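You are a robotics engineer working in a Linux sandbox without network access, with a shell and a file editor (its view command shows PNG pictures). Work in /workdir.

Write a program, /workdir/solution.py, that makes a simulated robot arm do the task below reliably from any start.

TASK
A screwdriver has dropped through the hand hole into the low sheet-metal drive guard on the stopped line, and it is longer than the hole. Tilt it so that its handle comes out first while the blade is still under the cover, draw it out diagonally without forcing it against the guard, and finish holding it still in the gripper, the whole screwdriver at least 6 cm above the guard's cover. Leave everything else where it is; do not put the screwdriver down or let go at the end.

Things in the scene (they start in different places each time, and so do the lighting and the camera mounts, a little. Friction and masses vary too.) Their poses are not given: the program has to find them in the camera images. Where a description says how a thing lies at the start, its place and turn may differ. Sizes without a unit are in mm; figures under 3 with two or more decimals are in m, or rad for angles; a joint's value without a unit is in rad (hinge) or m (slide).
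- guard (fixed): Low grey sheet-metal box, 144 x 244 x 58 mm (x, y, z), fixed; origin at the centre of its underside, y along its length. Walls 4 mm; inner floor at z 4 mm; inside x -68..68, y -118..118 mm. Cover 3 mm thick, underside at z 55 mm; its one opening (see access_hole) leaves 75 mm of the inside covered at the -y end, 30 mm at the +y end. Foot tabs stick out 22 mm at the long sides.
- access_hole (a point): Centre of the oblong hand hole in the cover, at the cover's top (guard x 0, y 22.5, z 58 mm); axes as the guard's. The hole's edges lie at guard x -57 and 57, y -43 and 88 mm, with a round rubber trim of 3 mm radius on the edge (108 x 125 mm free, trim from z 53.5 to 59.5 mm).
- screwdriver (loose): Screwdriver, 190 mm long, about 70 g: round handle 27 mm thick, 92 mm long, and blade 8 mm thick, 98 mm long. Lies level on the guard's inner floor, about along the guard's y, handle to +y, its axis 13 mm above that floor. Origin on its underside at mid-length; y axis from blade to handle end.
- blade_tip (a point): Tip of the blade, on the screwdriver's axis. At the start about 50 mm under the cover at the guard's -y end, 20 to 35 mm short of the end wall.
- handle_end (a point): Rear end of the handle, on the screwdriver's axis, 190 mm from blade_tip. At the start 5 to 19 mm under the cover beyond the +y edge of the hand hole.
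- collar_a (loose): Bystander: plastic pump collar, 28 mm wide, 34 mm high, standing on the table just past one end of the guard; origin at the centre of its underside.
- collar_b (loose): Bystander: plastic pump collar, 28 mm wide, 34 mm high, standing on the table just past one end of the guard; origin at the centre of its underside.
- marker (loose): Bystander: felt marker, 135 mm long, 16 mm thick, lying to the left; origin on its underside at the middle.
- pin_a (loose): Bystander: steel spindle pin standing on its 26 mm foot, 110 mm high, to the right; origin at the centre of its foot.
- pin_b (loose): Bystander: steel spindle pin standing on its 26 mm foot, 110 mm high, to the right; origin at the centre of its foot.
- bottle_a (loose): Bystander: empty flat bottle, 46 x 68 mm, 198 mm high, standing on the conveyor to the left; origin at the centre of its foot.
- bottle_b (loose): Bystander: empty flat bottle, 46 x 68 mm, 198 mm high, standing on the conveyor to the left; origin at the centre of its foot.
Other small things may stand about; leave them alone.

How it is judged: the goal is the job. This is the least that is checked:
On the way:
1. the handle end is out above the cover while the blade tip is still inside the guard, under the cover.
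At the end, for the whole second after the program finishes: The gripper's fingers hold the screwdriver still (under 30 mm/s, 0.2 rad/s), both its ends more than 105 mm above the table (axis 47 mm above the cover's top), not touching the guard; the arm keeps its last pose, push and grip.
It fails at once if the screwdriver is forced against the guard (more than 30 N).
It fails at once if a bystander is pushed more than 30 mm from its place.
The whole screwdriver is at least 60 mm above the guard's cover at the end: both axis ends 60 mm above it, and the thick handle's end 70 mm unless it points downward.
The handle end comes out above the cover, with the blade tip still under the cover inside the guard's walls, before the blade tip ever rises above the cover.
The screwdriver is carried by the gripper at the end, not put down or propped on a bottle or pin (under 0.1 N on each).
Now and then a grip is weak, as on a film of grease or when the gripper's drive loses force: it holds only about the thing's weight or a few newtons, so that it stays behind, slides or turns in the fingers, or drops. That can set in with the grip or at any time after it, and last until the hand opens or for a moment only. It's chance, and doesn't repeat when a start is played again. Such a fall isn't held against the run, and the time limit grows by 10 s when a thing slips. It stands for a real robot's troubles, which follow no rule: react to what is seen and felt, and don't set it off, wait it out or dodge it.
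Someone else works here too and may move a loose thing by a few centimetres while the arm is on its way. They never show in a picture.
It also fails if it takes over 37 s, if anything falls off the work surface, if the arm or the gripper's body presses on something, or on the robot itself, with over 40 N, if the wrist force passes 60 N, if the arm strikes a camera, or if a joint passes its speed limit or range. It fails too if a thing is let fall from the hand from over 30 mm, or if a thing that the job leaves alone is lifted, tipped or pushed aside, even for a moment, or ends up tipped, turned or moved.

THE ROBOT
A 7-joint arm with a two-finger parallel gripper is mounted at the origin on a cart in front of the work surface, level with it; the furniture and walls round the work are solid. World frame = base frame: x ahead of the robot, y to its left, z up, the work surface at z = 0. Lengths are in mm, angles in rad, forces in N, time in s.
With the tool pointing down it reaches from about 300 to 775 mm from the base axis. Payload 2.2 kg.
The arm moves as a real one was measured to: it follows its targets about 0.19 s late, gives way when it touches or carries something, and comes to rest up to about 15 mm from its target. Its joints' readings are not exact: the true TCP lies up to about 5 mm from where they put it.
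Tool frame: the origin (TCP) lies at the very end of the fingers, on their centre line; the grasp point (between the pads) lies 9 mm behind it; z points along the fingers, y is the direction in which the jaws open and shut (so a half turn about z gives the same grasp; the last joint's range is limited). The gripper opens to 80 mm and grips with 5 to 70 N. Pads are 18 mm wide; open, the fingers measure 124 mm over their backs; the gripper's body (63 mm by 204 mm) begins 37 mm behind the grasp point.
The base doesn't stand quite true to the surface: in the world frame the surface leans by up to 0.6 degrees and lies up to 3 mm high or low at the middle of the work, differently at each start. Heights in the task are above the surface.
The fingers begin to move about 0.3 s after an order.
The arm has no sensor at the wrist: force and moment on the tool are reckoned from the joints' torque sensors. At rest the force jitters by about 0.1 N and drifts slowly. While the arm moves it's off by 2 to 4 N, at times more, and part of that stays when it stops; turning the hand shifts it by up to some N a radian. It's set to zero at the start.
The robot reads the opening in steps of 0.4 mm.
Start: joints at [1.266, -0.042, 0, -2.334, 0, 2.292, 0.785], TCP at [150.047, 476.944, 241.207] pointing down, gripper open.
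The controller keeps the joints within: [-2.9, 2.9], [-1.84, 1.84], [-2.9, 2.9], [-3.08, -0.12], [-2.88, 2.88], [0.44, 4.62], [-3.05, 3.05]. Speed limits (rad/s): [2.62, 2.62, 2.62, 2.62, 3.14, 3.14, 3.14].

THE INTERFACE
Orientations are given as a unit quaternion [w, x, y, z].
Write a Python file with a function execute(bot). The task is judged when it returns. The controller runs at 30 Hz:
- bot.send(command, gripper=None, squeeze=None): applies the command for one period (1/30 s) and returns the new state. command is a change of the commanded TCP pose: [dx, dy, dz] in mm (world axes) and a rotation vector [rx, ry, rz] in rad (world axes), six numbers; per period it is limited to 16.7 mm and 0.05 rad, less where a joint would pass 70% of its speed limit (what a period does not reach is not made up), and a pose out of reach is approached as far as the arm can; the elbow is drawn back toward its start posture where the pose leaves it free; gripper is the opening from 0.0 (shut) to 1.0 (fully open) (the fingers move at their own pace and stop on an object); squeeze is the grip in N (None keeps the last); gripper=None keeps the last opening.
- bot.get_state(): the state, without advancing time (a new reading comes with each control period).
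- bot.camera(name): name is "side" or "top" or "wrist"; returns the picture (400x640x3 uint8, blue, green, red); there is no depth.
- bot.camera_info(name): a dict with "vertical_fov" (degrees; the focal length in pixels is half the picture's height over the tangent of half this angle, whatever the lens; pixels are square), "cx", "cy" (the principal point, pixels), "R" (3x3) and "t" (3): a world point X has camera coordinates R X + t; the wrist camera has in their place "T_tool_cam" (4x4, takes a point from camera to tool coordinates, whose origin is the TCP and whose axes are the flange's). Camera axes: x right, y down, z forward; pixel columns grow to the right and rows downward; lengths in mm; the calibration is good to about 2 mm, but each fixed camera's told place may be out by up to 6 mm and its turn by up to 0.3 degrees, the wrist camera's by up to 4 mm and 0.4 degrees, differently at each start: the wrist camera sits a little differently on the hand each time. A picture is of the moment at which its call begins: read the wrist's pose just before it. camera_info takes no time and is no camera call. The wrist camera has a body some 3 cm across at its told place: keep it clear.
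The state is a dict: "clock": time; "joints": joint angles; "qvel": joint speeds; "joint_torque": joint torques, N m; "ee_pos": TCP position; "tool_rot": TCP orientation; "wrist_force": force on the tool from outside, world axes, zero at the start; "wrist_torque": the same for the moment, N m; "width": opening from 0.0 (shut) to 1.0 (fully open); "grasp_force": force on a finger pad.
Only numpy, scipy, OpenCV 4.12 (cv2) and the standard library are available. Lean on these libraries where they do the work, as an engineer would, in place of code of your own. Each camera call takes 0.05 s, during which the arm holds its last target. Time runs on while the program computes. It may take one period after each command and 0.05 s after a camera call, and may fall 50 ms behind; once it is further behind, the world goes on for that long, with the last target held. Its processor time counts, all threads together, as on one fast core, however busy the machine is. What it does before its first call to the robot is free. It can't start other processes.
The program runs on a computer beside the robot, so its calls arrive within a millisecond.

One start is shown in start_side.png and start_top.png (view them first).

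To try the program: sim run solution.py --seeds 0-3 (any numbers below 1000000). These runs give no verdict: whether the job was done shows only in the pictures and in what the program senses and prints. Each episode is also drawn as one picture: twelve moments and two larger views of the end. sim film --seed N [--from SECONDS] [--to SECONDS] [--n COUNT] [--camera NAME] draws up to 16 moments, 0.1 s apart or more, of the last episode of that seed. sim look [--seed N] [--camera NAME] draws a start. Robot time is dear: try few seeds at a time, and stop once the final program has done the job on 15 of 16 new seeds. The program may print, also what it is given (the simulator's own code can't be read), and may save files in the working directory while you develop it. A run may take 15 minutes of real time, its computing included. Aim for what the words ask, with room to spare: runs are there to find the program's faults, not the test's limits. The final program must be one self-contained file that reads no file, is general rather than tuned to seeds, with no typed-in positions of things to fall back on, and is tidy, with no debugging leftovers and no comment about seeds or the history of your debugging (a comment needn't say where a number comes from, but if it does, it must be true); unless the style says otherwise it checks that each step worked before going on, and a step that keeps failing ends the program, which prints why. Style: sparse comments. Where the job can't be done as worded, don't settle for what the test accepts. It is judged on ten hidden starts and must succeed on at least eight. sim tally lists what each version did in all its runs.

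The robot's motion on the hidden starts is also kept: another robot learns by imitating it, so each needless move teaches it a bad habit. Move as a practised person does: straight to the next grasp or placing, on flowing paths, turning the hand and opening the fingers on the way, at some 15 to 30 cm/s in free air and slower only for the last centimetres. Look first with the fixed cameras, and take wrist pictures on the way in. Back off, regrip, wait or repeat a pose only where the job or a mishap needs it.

View /workdir/start_side.png

View /workdir/start_top.png

```bash
cd /workdir; ls -la; sim --help; sim run --help; sim look --help; sim film --help; nproc; python3 -V
```

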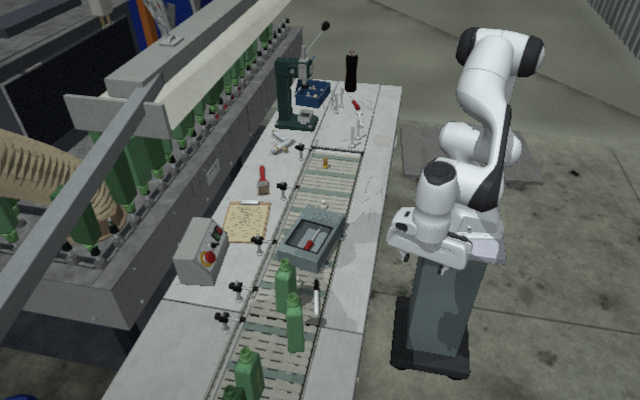

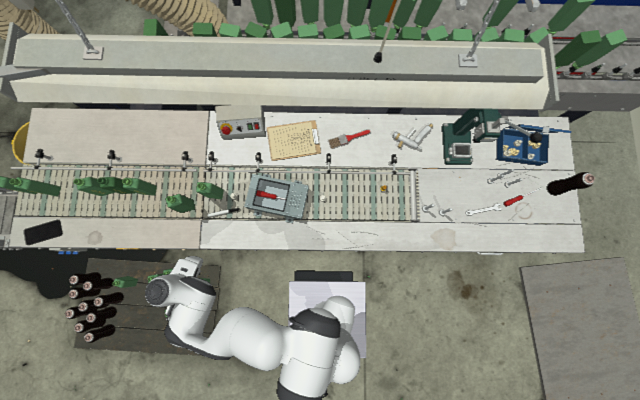

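```text
total 808
drwxr-xr-x  3 agent agent   4096 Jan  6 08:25 .
drwxr-xr-x 23 root  root    4096 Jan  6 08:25 ..
drwxr-xr-x  2 agent agent   4096 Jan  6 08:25 pics
-rw-r--r--  1 agent agent 427159 Jan  1  1970 start_side.png
-rw-r--r--  1 agent agent 381283 Jan  1  1970 start_top.png
usage: sim [-h] {run,look,film,tally} ...

positional arguments:
  {run,look,film,tally}

options:
  -h, --help            show this help message and exit
usage: sim run [-h] [--seeds SEEDS] [--film] program

positional arguments:
  program

options:
  -h, --help     show this help message and exit
  --seeds SEEDS
  --film
usage: sim look [-h] [--seed SEED] [--camera CAMERA]

options:
  -h, --help       show this help message and exit
  --seed SEED
  --camera CAMERA
usage: sim film [-h] [--seed SEED] [--from START] [--to STOP] [--n N]
                [--camera CAMERA]

options:
  -h, --help       show this help message and exit
  --seed SEED
  --from START
  --to STOP
  --n N
  --camera CAMERA
4
Python 3.13.15
```

```bash
cd /workdir; mkdir -p d; cat > probe.py <<'E'
import numpy as np, cv2, pickle, time, os
def execute(bot):
    s=bot.get_state(); print(s)
    D={'s':s}
    for c in ('top','side','wrist'):
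        D[c]=(bot.camera(c),bot.camera_info(c)); print(c,D[c][1])
    n=len([f for f in os.listdir('/workdir/d') if f.startswith('p')])
    pickle.dump(D,open('/workdir/d/p%d.pkl'%n,'wb'))
E
sim run probe.py --seeds 0-0; ls d pics; sim look --seed 1 --camera top
```

```text
seed 0: ran (1.45 s)
  peaks (forces smoothed over 0.04 s; joint_speed as a share of its limit): {'wrist_N': 0.03, 'joint_speed': 0.0}
  printed:
    {'clock': 0.0, 'joints': array([ 1.26589880e+00, -4.27149325e-02, -1.58734236e-04, -2.33361191e+00,
           -9.48942535e-07,  2.29259533e+00,  7.85402315e-01]), 'qvel': array([-0.00291392, -0.00140035, -0.00235903, -0.00019834,  0.00146996,
            0.0048362 ,  0.00034344]), 'joint_torque': array([-3.53339512e-02, -2.66619508e+01, -4.52408197e-02,  2.05043292e+01,
            4.62887190e-01,  2.21826060e+00, -1.07764563e-02]), 'ee_pos': array([150.2859314 , 477.27430056, 241.97017124]), 'tool_rot': array([-5.04702709e-04,  8.06334370e-01,  5.91459350e-01,  6.82924671e-04]), 'wrist_force': array([0., 0., 0.]), 'wrist_torque': array([-0.00229625, -0.0014853 , -0.00345393]), 'grasp_force': 0.0, 'width': 1.001055900621118}
    top {'vertical_fov': 59.641585179832546, 'cx': 321.7671428643338, 'cy': 194.5722484145164, 'R': array([[ 0.00258144, -0.99999118, -0.00331446],
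           [-0.98225825, -0.00191412, -0.18752352],
           [ 0.18751552,  0.00373974, -0.98225452]]), 't': array([  58.81749498,  531.52773237, 1430.07733927])}
    side {'vertical_fov': 48.465104863198974, 'cx': 320.09241935529747, 'cy': 200.79800178650615, 'R': array([[-0.97322508, -0.22956306, -0.01156465],
           [-0.13615087,  0.61628278, -0.77566647],
           [ 0.18519146, -0.75332353, -0.63103707]]), 't': array([ 501.77294719,  100.77308551, 1607.12430723])}
    wrist {'vertical_fov': 63.257478622994775, 'cx': 318.7802059844248, 'cy': 197.41919348017134, 'T_tool_cam': array([[ 3.56648157e-04, -9.31222233e-01, -3.64451678e-01,
             7.96501685e+01],
           [ 9.99999934e-01,  3.56840103e-04,  6.68146082e-05,
             2.47119304e+01],
           [ 6.78317260e-05, -3.64451678e-01,  9.31222299e-01,
            -9.23662195e+01],
           [ 0.00000000e+00,  0.00000000e+00,  0.00000000e+00,
             1.00000000e+00]])}
1 run
d:
p0.pkl

pics:
picture: /workdir/pics/look_1.png
```

```bash
cd /workdir; for s in 2 3 4 5 6 7 8 9 10 11 12; do sim look --seed $s --camera top; done; ls pics; python3 -c "
import cv2,pickle,numpy as np
print(cv2.imread('pics/look_1.png').shape)
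D=pickle.load(open('d/p0.pkl','rb'))
a=cv2.resize(D['top'][0][140:260,200:380],None,fx=5,fy=5,interpolation=cv2.INTER_CUBIC)
b=cv2.resize(D['side'][0][180:300,220:400],None,fx=5,fy=5,interpolation=cv2.INTER_CUBIC)
w=cv2.resize(D['wrist'][0],(900,562))
cv2.imwrite('v.png',np.vstack([a,b,w]))
"
```

View /workdir/v.png

```text
picture: /workdir/pics/look_2.png
picture: /workdir/pics/look_3.png
picture: /workdir/pics/look_4.png
picture: /workdir/pics/look_5.png
picture: /workdir/pics/look_6.png
picture: /workdir/pics/look_7.png
picture: /workdir/pics/look_8.png
picture: /workdir/pics/look_9.png
picture: /workdir/pics/look_10.png
picture: /workdir/pics/look_11.png
picture: /workdir/pics/look_12.png
look_1.png
look_10.png
look_11.png
look_12.png
look_2.png
look_3.png
look_4.png
look_5.png
look_6.png
look_7.png
look_8.png
look_9.png
(400, 640, 3)
```

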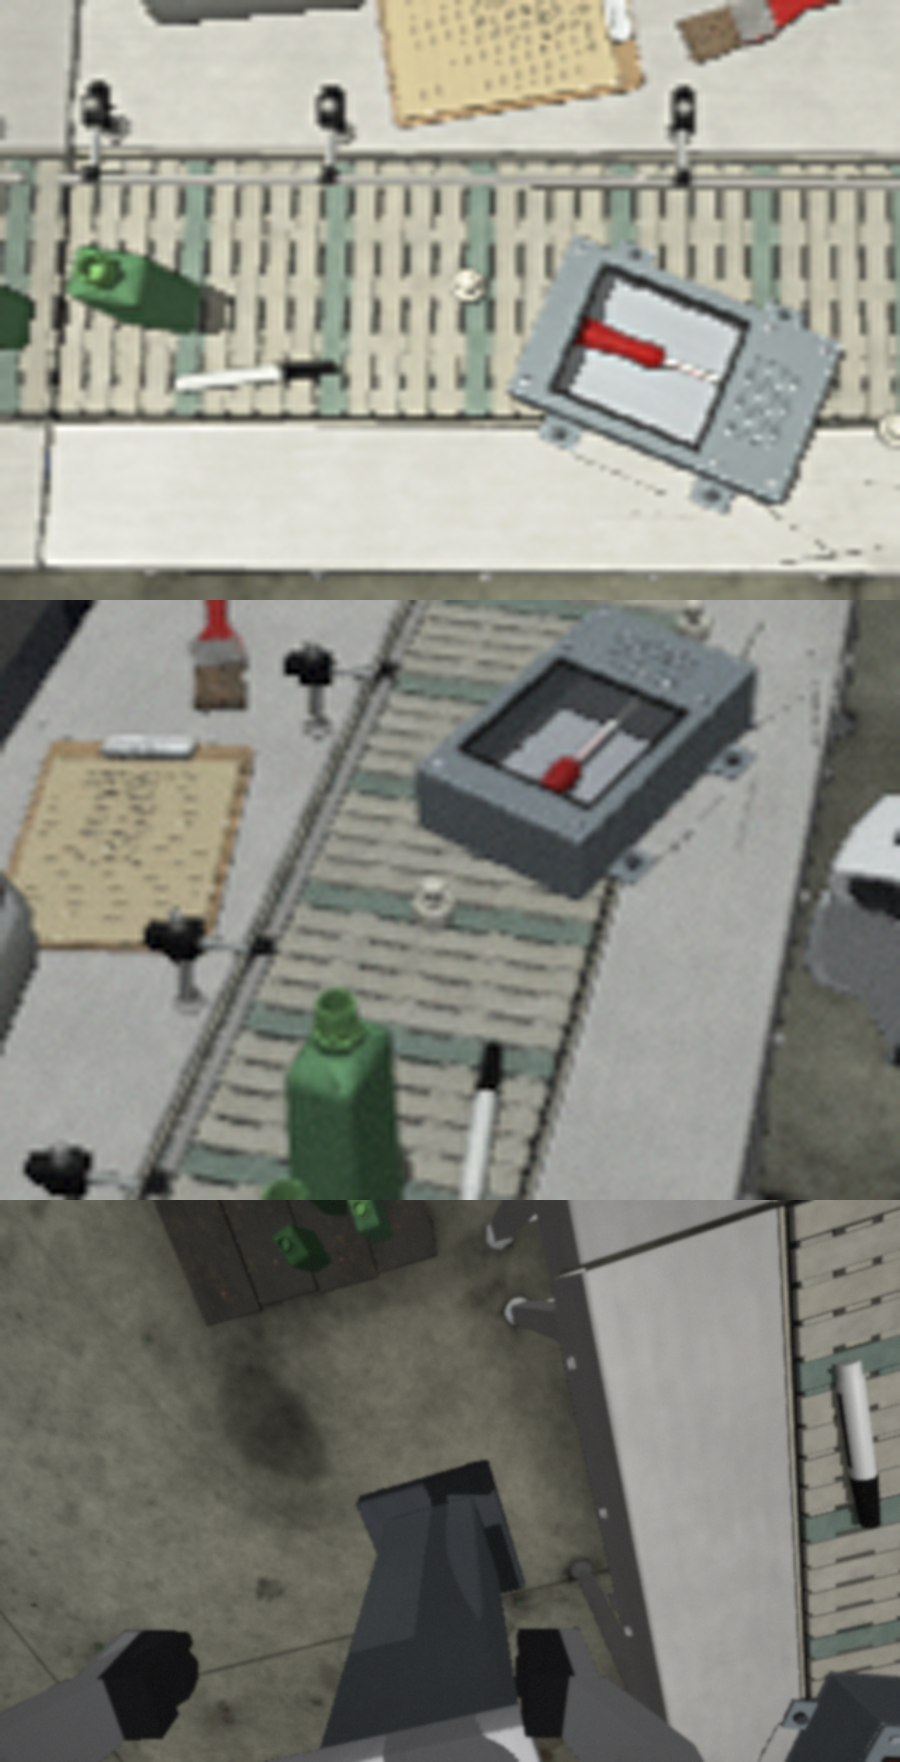

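```bash
cd /workdir; python3 -c "
import cv2,pickle,numpy as np
L=[cv2.resize(cv2.imread('pics/look_%d.png'%i)[120:280,160:480],None,fx=2,fy=2,interpolation=cv2.INTER_CUBIC) for i in range(1,13)]
cv2.imwrite('v.png',np.vstack([np.hstack(L[i:i+3]) for i in range(0,12,3)]))
"
```

View /workdir/v.png

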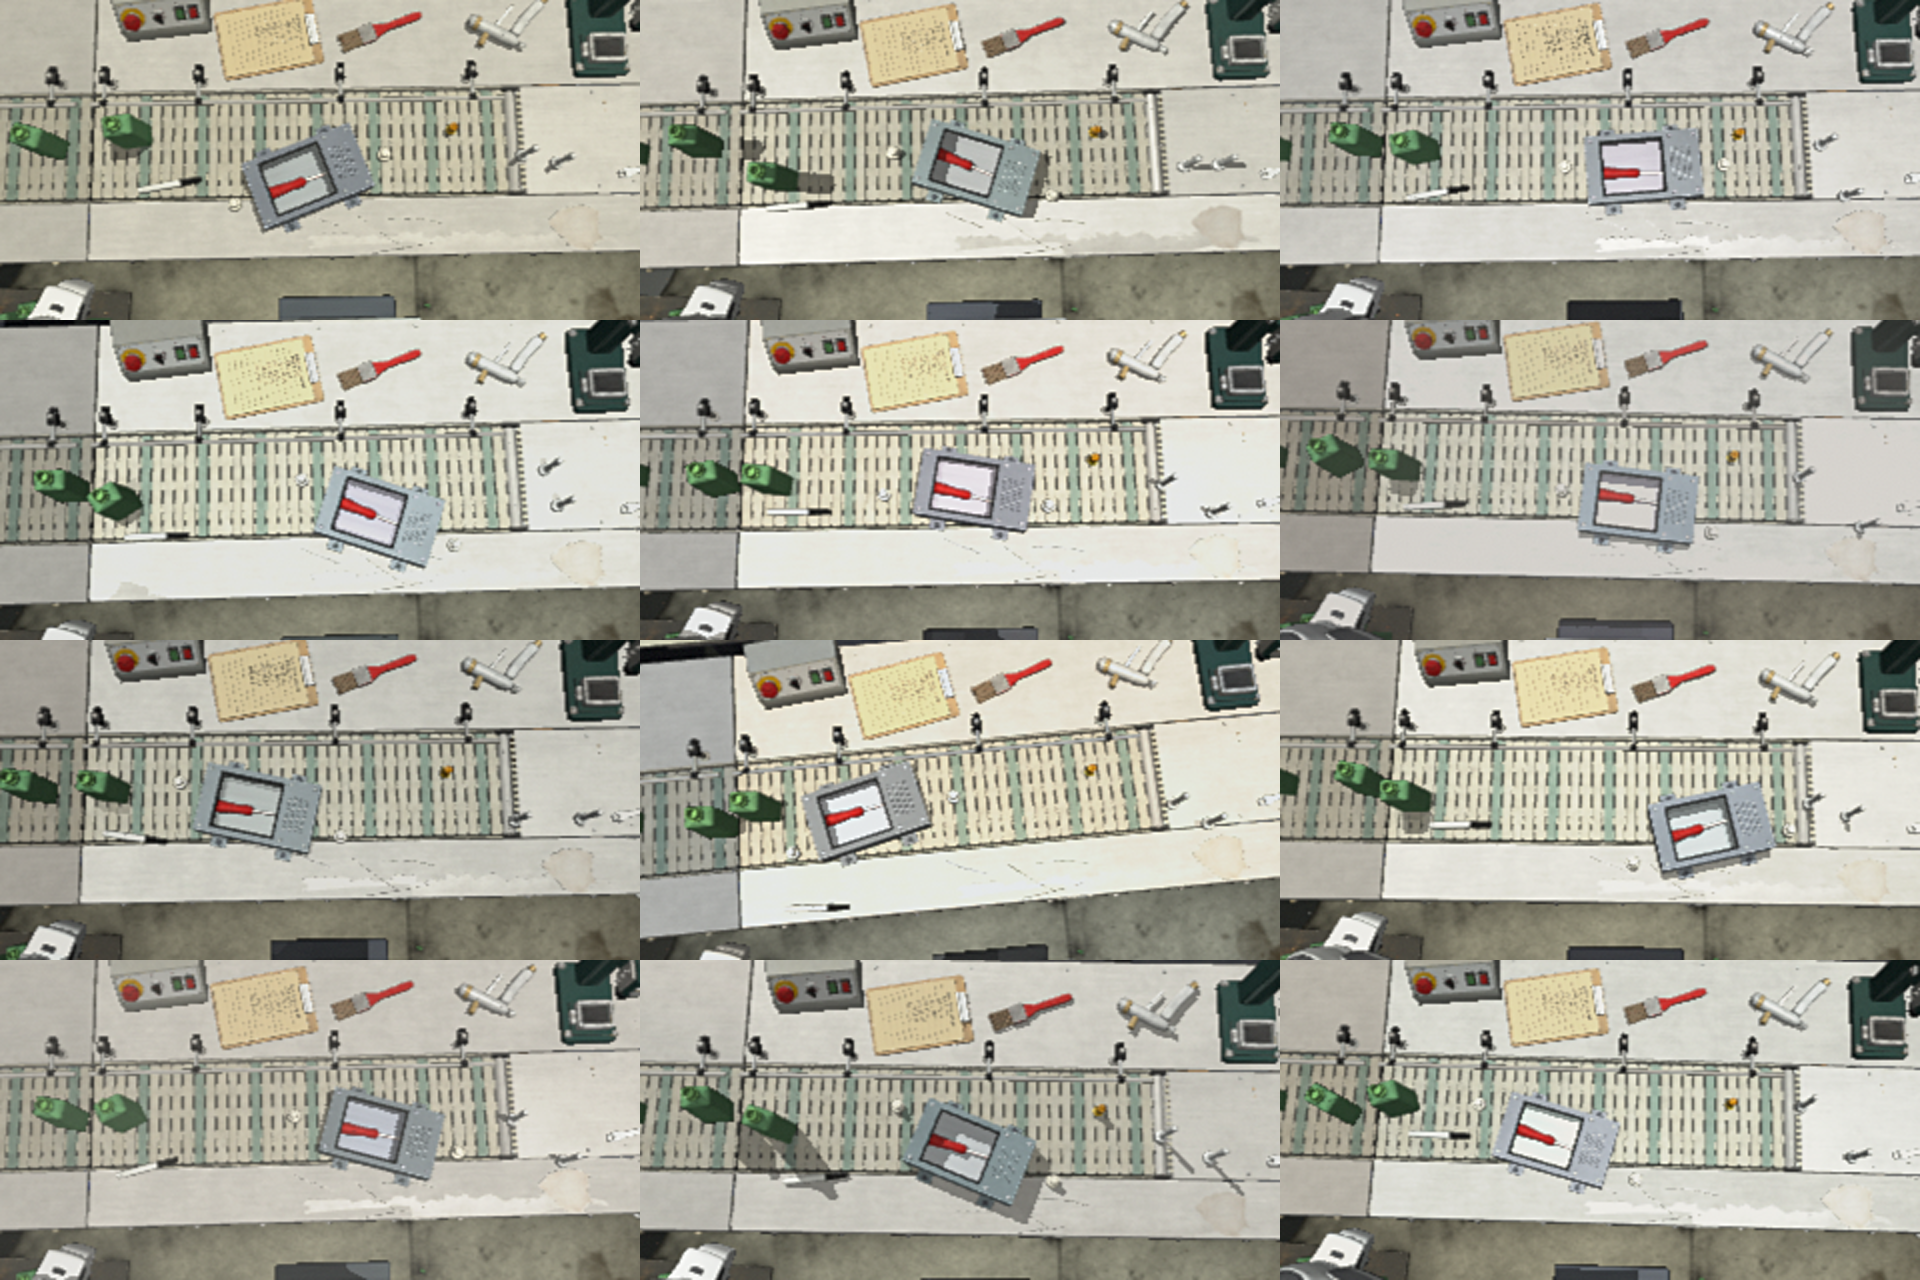

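```bash
cd /workdir; cat > base.py <<'E'
import cv2
import numpy as np
from scipy.optimize import least_squares
from scipy.spatial.transform import Rotation as Rot
cv2.setNumThreads(1)
def rz(a): return Rot.from_rotvec([0,0,a]).as_matrix()
def tool_pose(s):
    w,x,y,z=s['tool_rot']; return np.array(s['ee_pos'],float),Rot.from_quat([x,y,z,w]).as_matrix()
class View:
    def __init__(s,img,info,pose=None):
        s.img=img; s.f=200/np.tan(np.radians(info['vertical_fov'])/2); s.c=np.array([info['cx'],info['cy']])
        if pose is None: s.R=np.array(info['R']); s.t=np.array(info['t'])
        else:
            T=np.array(info['T_tool_cam']); p,R=pose
            s.R=(R@T[:3,:3]).T; s.t=-s.R@(p+R@T[:3,3])
        s.o=-s.R.T@s.t
    def project(s,X):
        Y=X@s.R.T+s.t; return Y[...,:2]/Y[...,2:]*s.f+s.c
    def on_plane(s,uv,z):
        uv=np.asarray(uv,float)
        d=np.concatenate([(uv-s.c)/s.f,np.ones(uv.shape[:-1]+(1,))],-1)@s.R
        return s.o+d*((z-s.o[2])/d[...,2:])
def sample(img,uv):
    sh=uv.shape[:-1]; m=uv.reshape(-1,sh[-1],2).astype(np.float32)
    return cv2.remap(img,m,None,cv2.INTER_LINEAR,borderMode=cv2.BORDER_REPLICATE).reshape(sh+img.shape[2:])
def red(img):
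    b,g,r=cv2.split(img.astype(np.float32)); return (r-np.maximum(g,b))/(r+12)
def rect(x,y0,y1,z,n):
    u=np.linspace(.08,.92,n); X=-x+2*x*u; Y=y0+(y1-y0)*u; o=np.ones(n)
    return np.concatenate([np.c_[-x*o,Y,z*o],np.c_[x*o,Y,z*o],np.c_[X,y0*o,z*o],np.c_[X,y1*o,z*o]])
def coarse(v):
    g=np.log(cv2.cvtColor(v.img,cv2.COLOR_BGR2GRAY).astype(np.float32)+10)
    g=cv2.GaussianBlur(g,(0,0),.6)
    n,lab,st,cen=cv2.connectedComponentsWithStats((red(v.img)>.45).astype(np.uint8))
    P=np.concatenate([rect(57,-43,88,58,6),rect(66,-53,99,58,6)])
    def search(c,dx,dy,da):
        best=(-9,)
        off=np.stack(np.meshgrid(dx,dy,[0]),-1).reshape(-1,1,3)
        for a in c[2]+da:
            R=rz(a); o=off@R.T+[c[0],c[1],0]
            I=sample(g,v.project(o+P@R.T))
            d=np.minimum(I[:,24:]-I[:,:24],.9).reshape(-1,4,6).mean(2)
            sc=d.mean(1)+d.min(1); k=sc.argmax()
            if sc[k]>best[0]: best=(sc[k],np.array([o[k,0,0],o[k,0,1],a]))
        return best
    out=[]
    for i in range(1,n):
        p=v.on_plane(cen[i],17)
        if st[i,4]<20 or not 300<np.hypot(*p[:2])<800 or p[0]<250: continue
        s,c=search([p[0],p[1],0],np.arange(-44,45,4),np.arange(-84,-3,4),np.radians(np.arange(-48,49,4)))
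        s,c=search(c,np.arange(-4,4.1,1),np.arange(-4,4.1,1),np.radians(np.arange(-4,4.1,1)))
        out.append((s,c,p))
    return sorted(out,key=lambda o:-o[0])
E
cat > t.py <<'E'
from base import *
import pickle,time
D=pickle.load(open('d/p0.pkl','rb'))
for i in range(13):
    v=View(D['top'][0] if i==0 else cv2.imread('pics/look_%d.png'%i),D['top'][1])
    t=time.time();o=coarse(v);s,c,p=o[0]
    print(i,np.round([x[0] for x in o],2),c.round(2),((p-[c[0],c[1],0])@rz(c[2])).round(1),round(time.time()-t,3))
E
python3 t.py
```

```text
0 [0.98] [ 4.5149e+02  5.8400e+00 -3.8000e-01] [ 6.  54.8 17. ] 0.032
1 [0.93] [4.7543e+02 9.6760e+01 3.8000e-01] [-1.7 49.  17. ] 0.027
2 [0.94] [ 4.949e+02  3.493e+01 -3.100e-01] [ 6.2 53.2 17. ] 0.026
3 [1.01] [ 4.9732e+02 -2.1310e+01  9.0000e-02] [-6.2 49.1 17. ] 0.025
4 [1.16 0.26] [ 4.3376e+02 -5.6610e+01 -3.0000e-01] [ 5.7 50.7 17. ] 0.046
5 [0.88] [ 4.9048e+02  3.7710e+01 -1.6000e-01] [-6.9 51.9 17. ] 0.026
6 [0.79] [ 4.6085e+02 -1.2310e+01 -1.2000e-01] [12.9 50.8 17. ] 0.026
7 [1.25] [ 4.9238e+02  1.9946e+02 -1.9000e-01] [-6.  59.1 17. ] 0.026
8 [0.85] [4.8783e+02 2.6842e+02 3.3000e-01] [ 9.9 53.5 17. ] 0.027
9 [0.95] [ 4.5550e+02 -1.6419e+02  2.3000e-01] [ 0.8 49.  17. ] 0.026
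10 [0.73] [ 4.8357e+02 -6.2180e+01 -2.4000e-01] [-3.3 49.1 17. ] 0.025
11 [0.9  0.18] [ 4.4411e+02  4.7790e+01 -4.0000e-01] [-2.1 53.1 17. ] 0.048
12 [0.92 0.25] [ 4.6907e+02  1.6029e+02 -2.8000e-01] [-0. 54. 17.] 0.047
```

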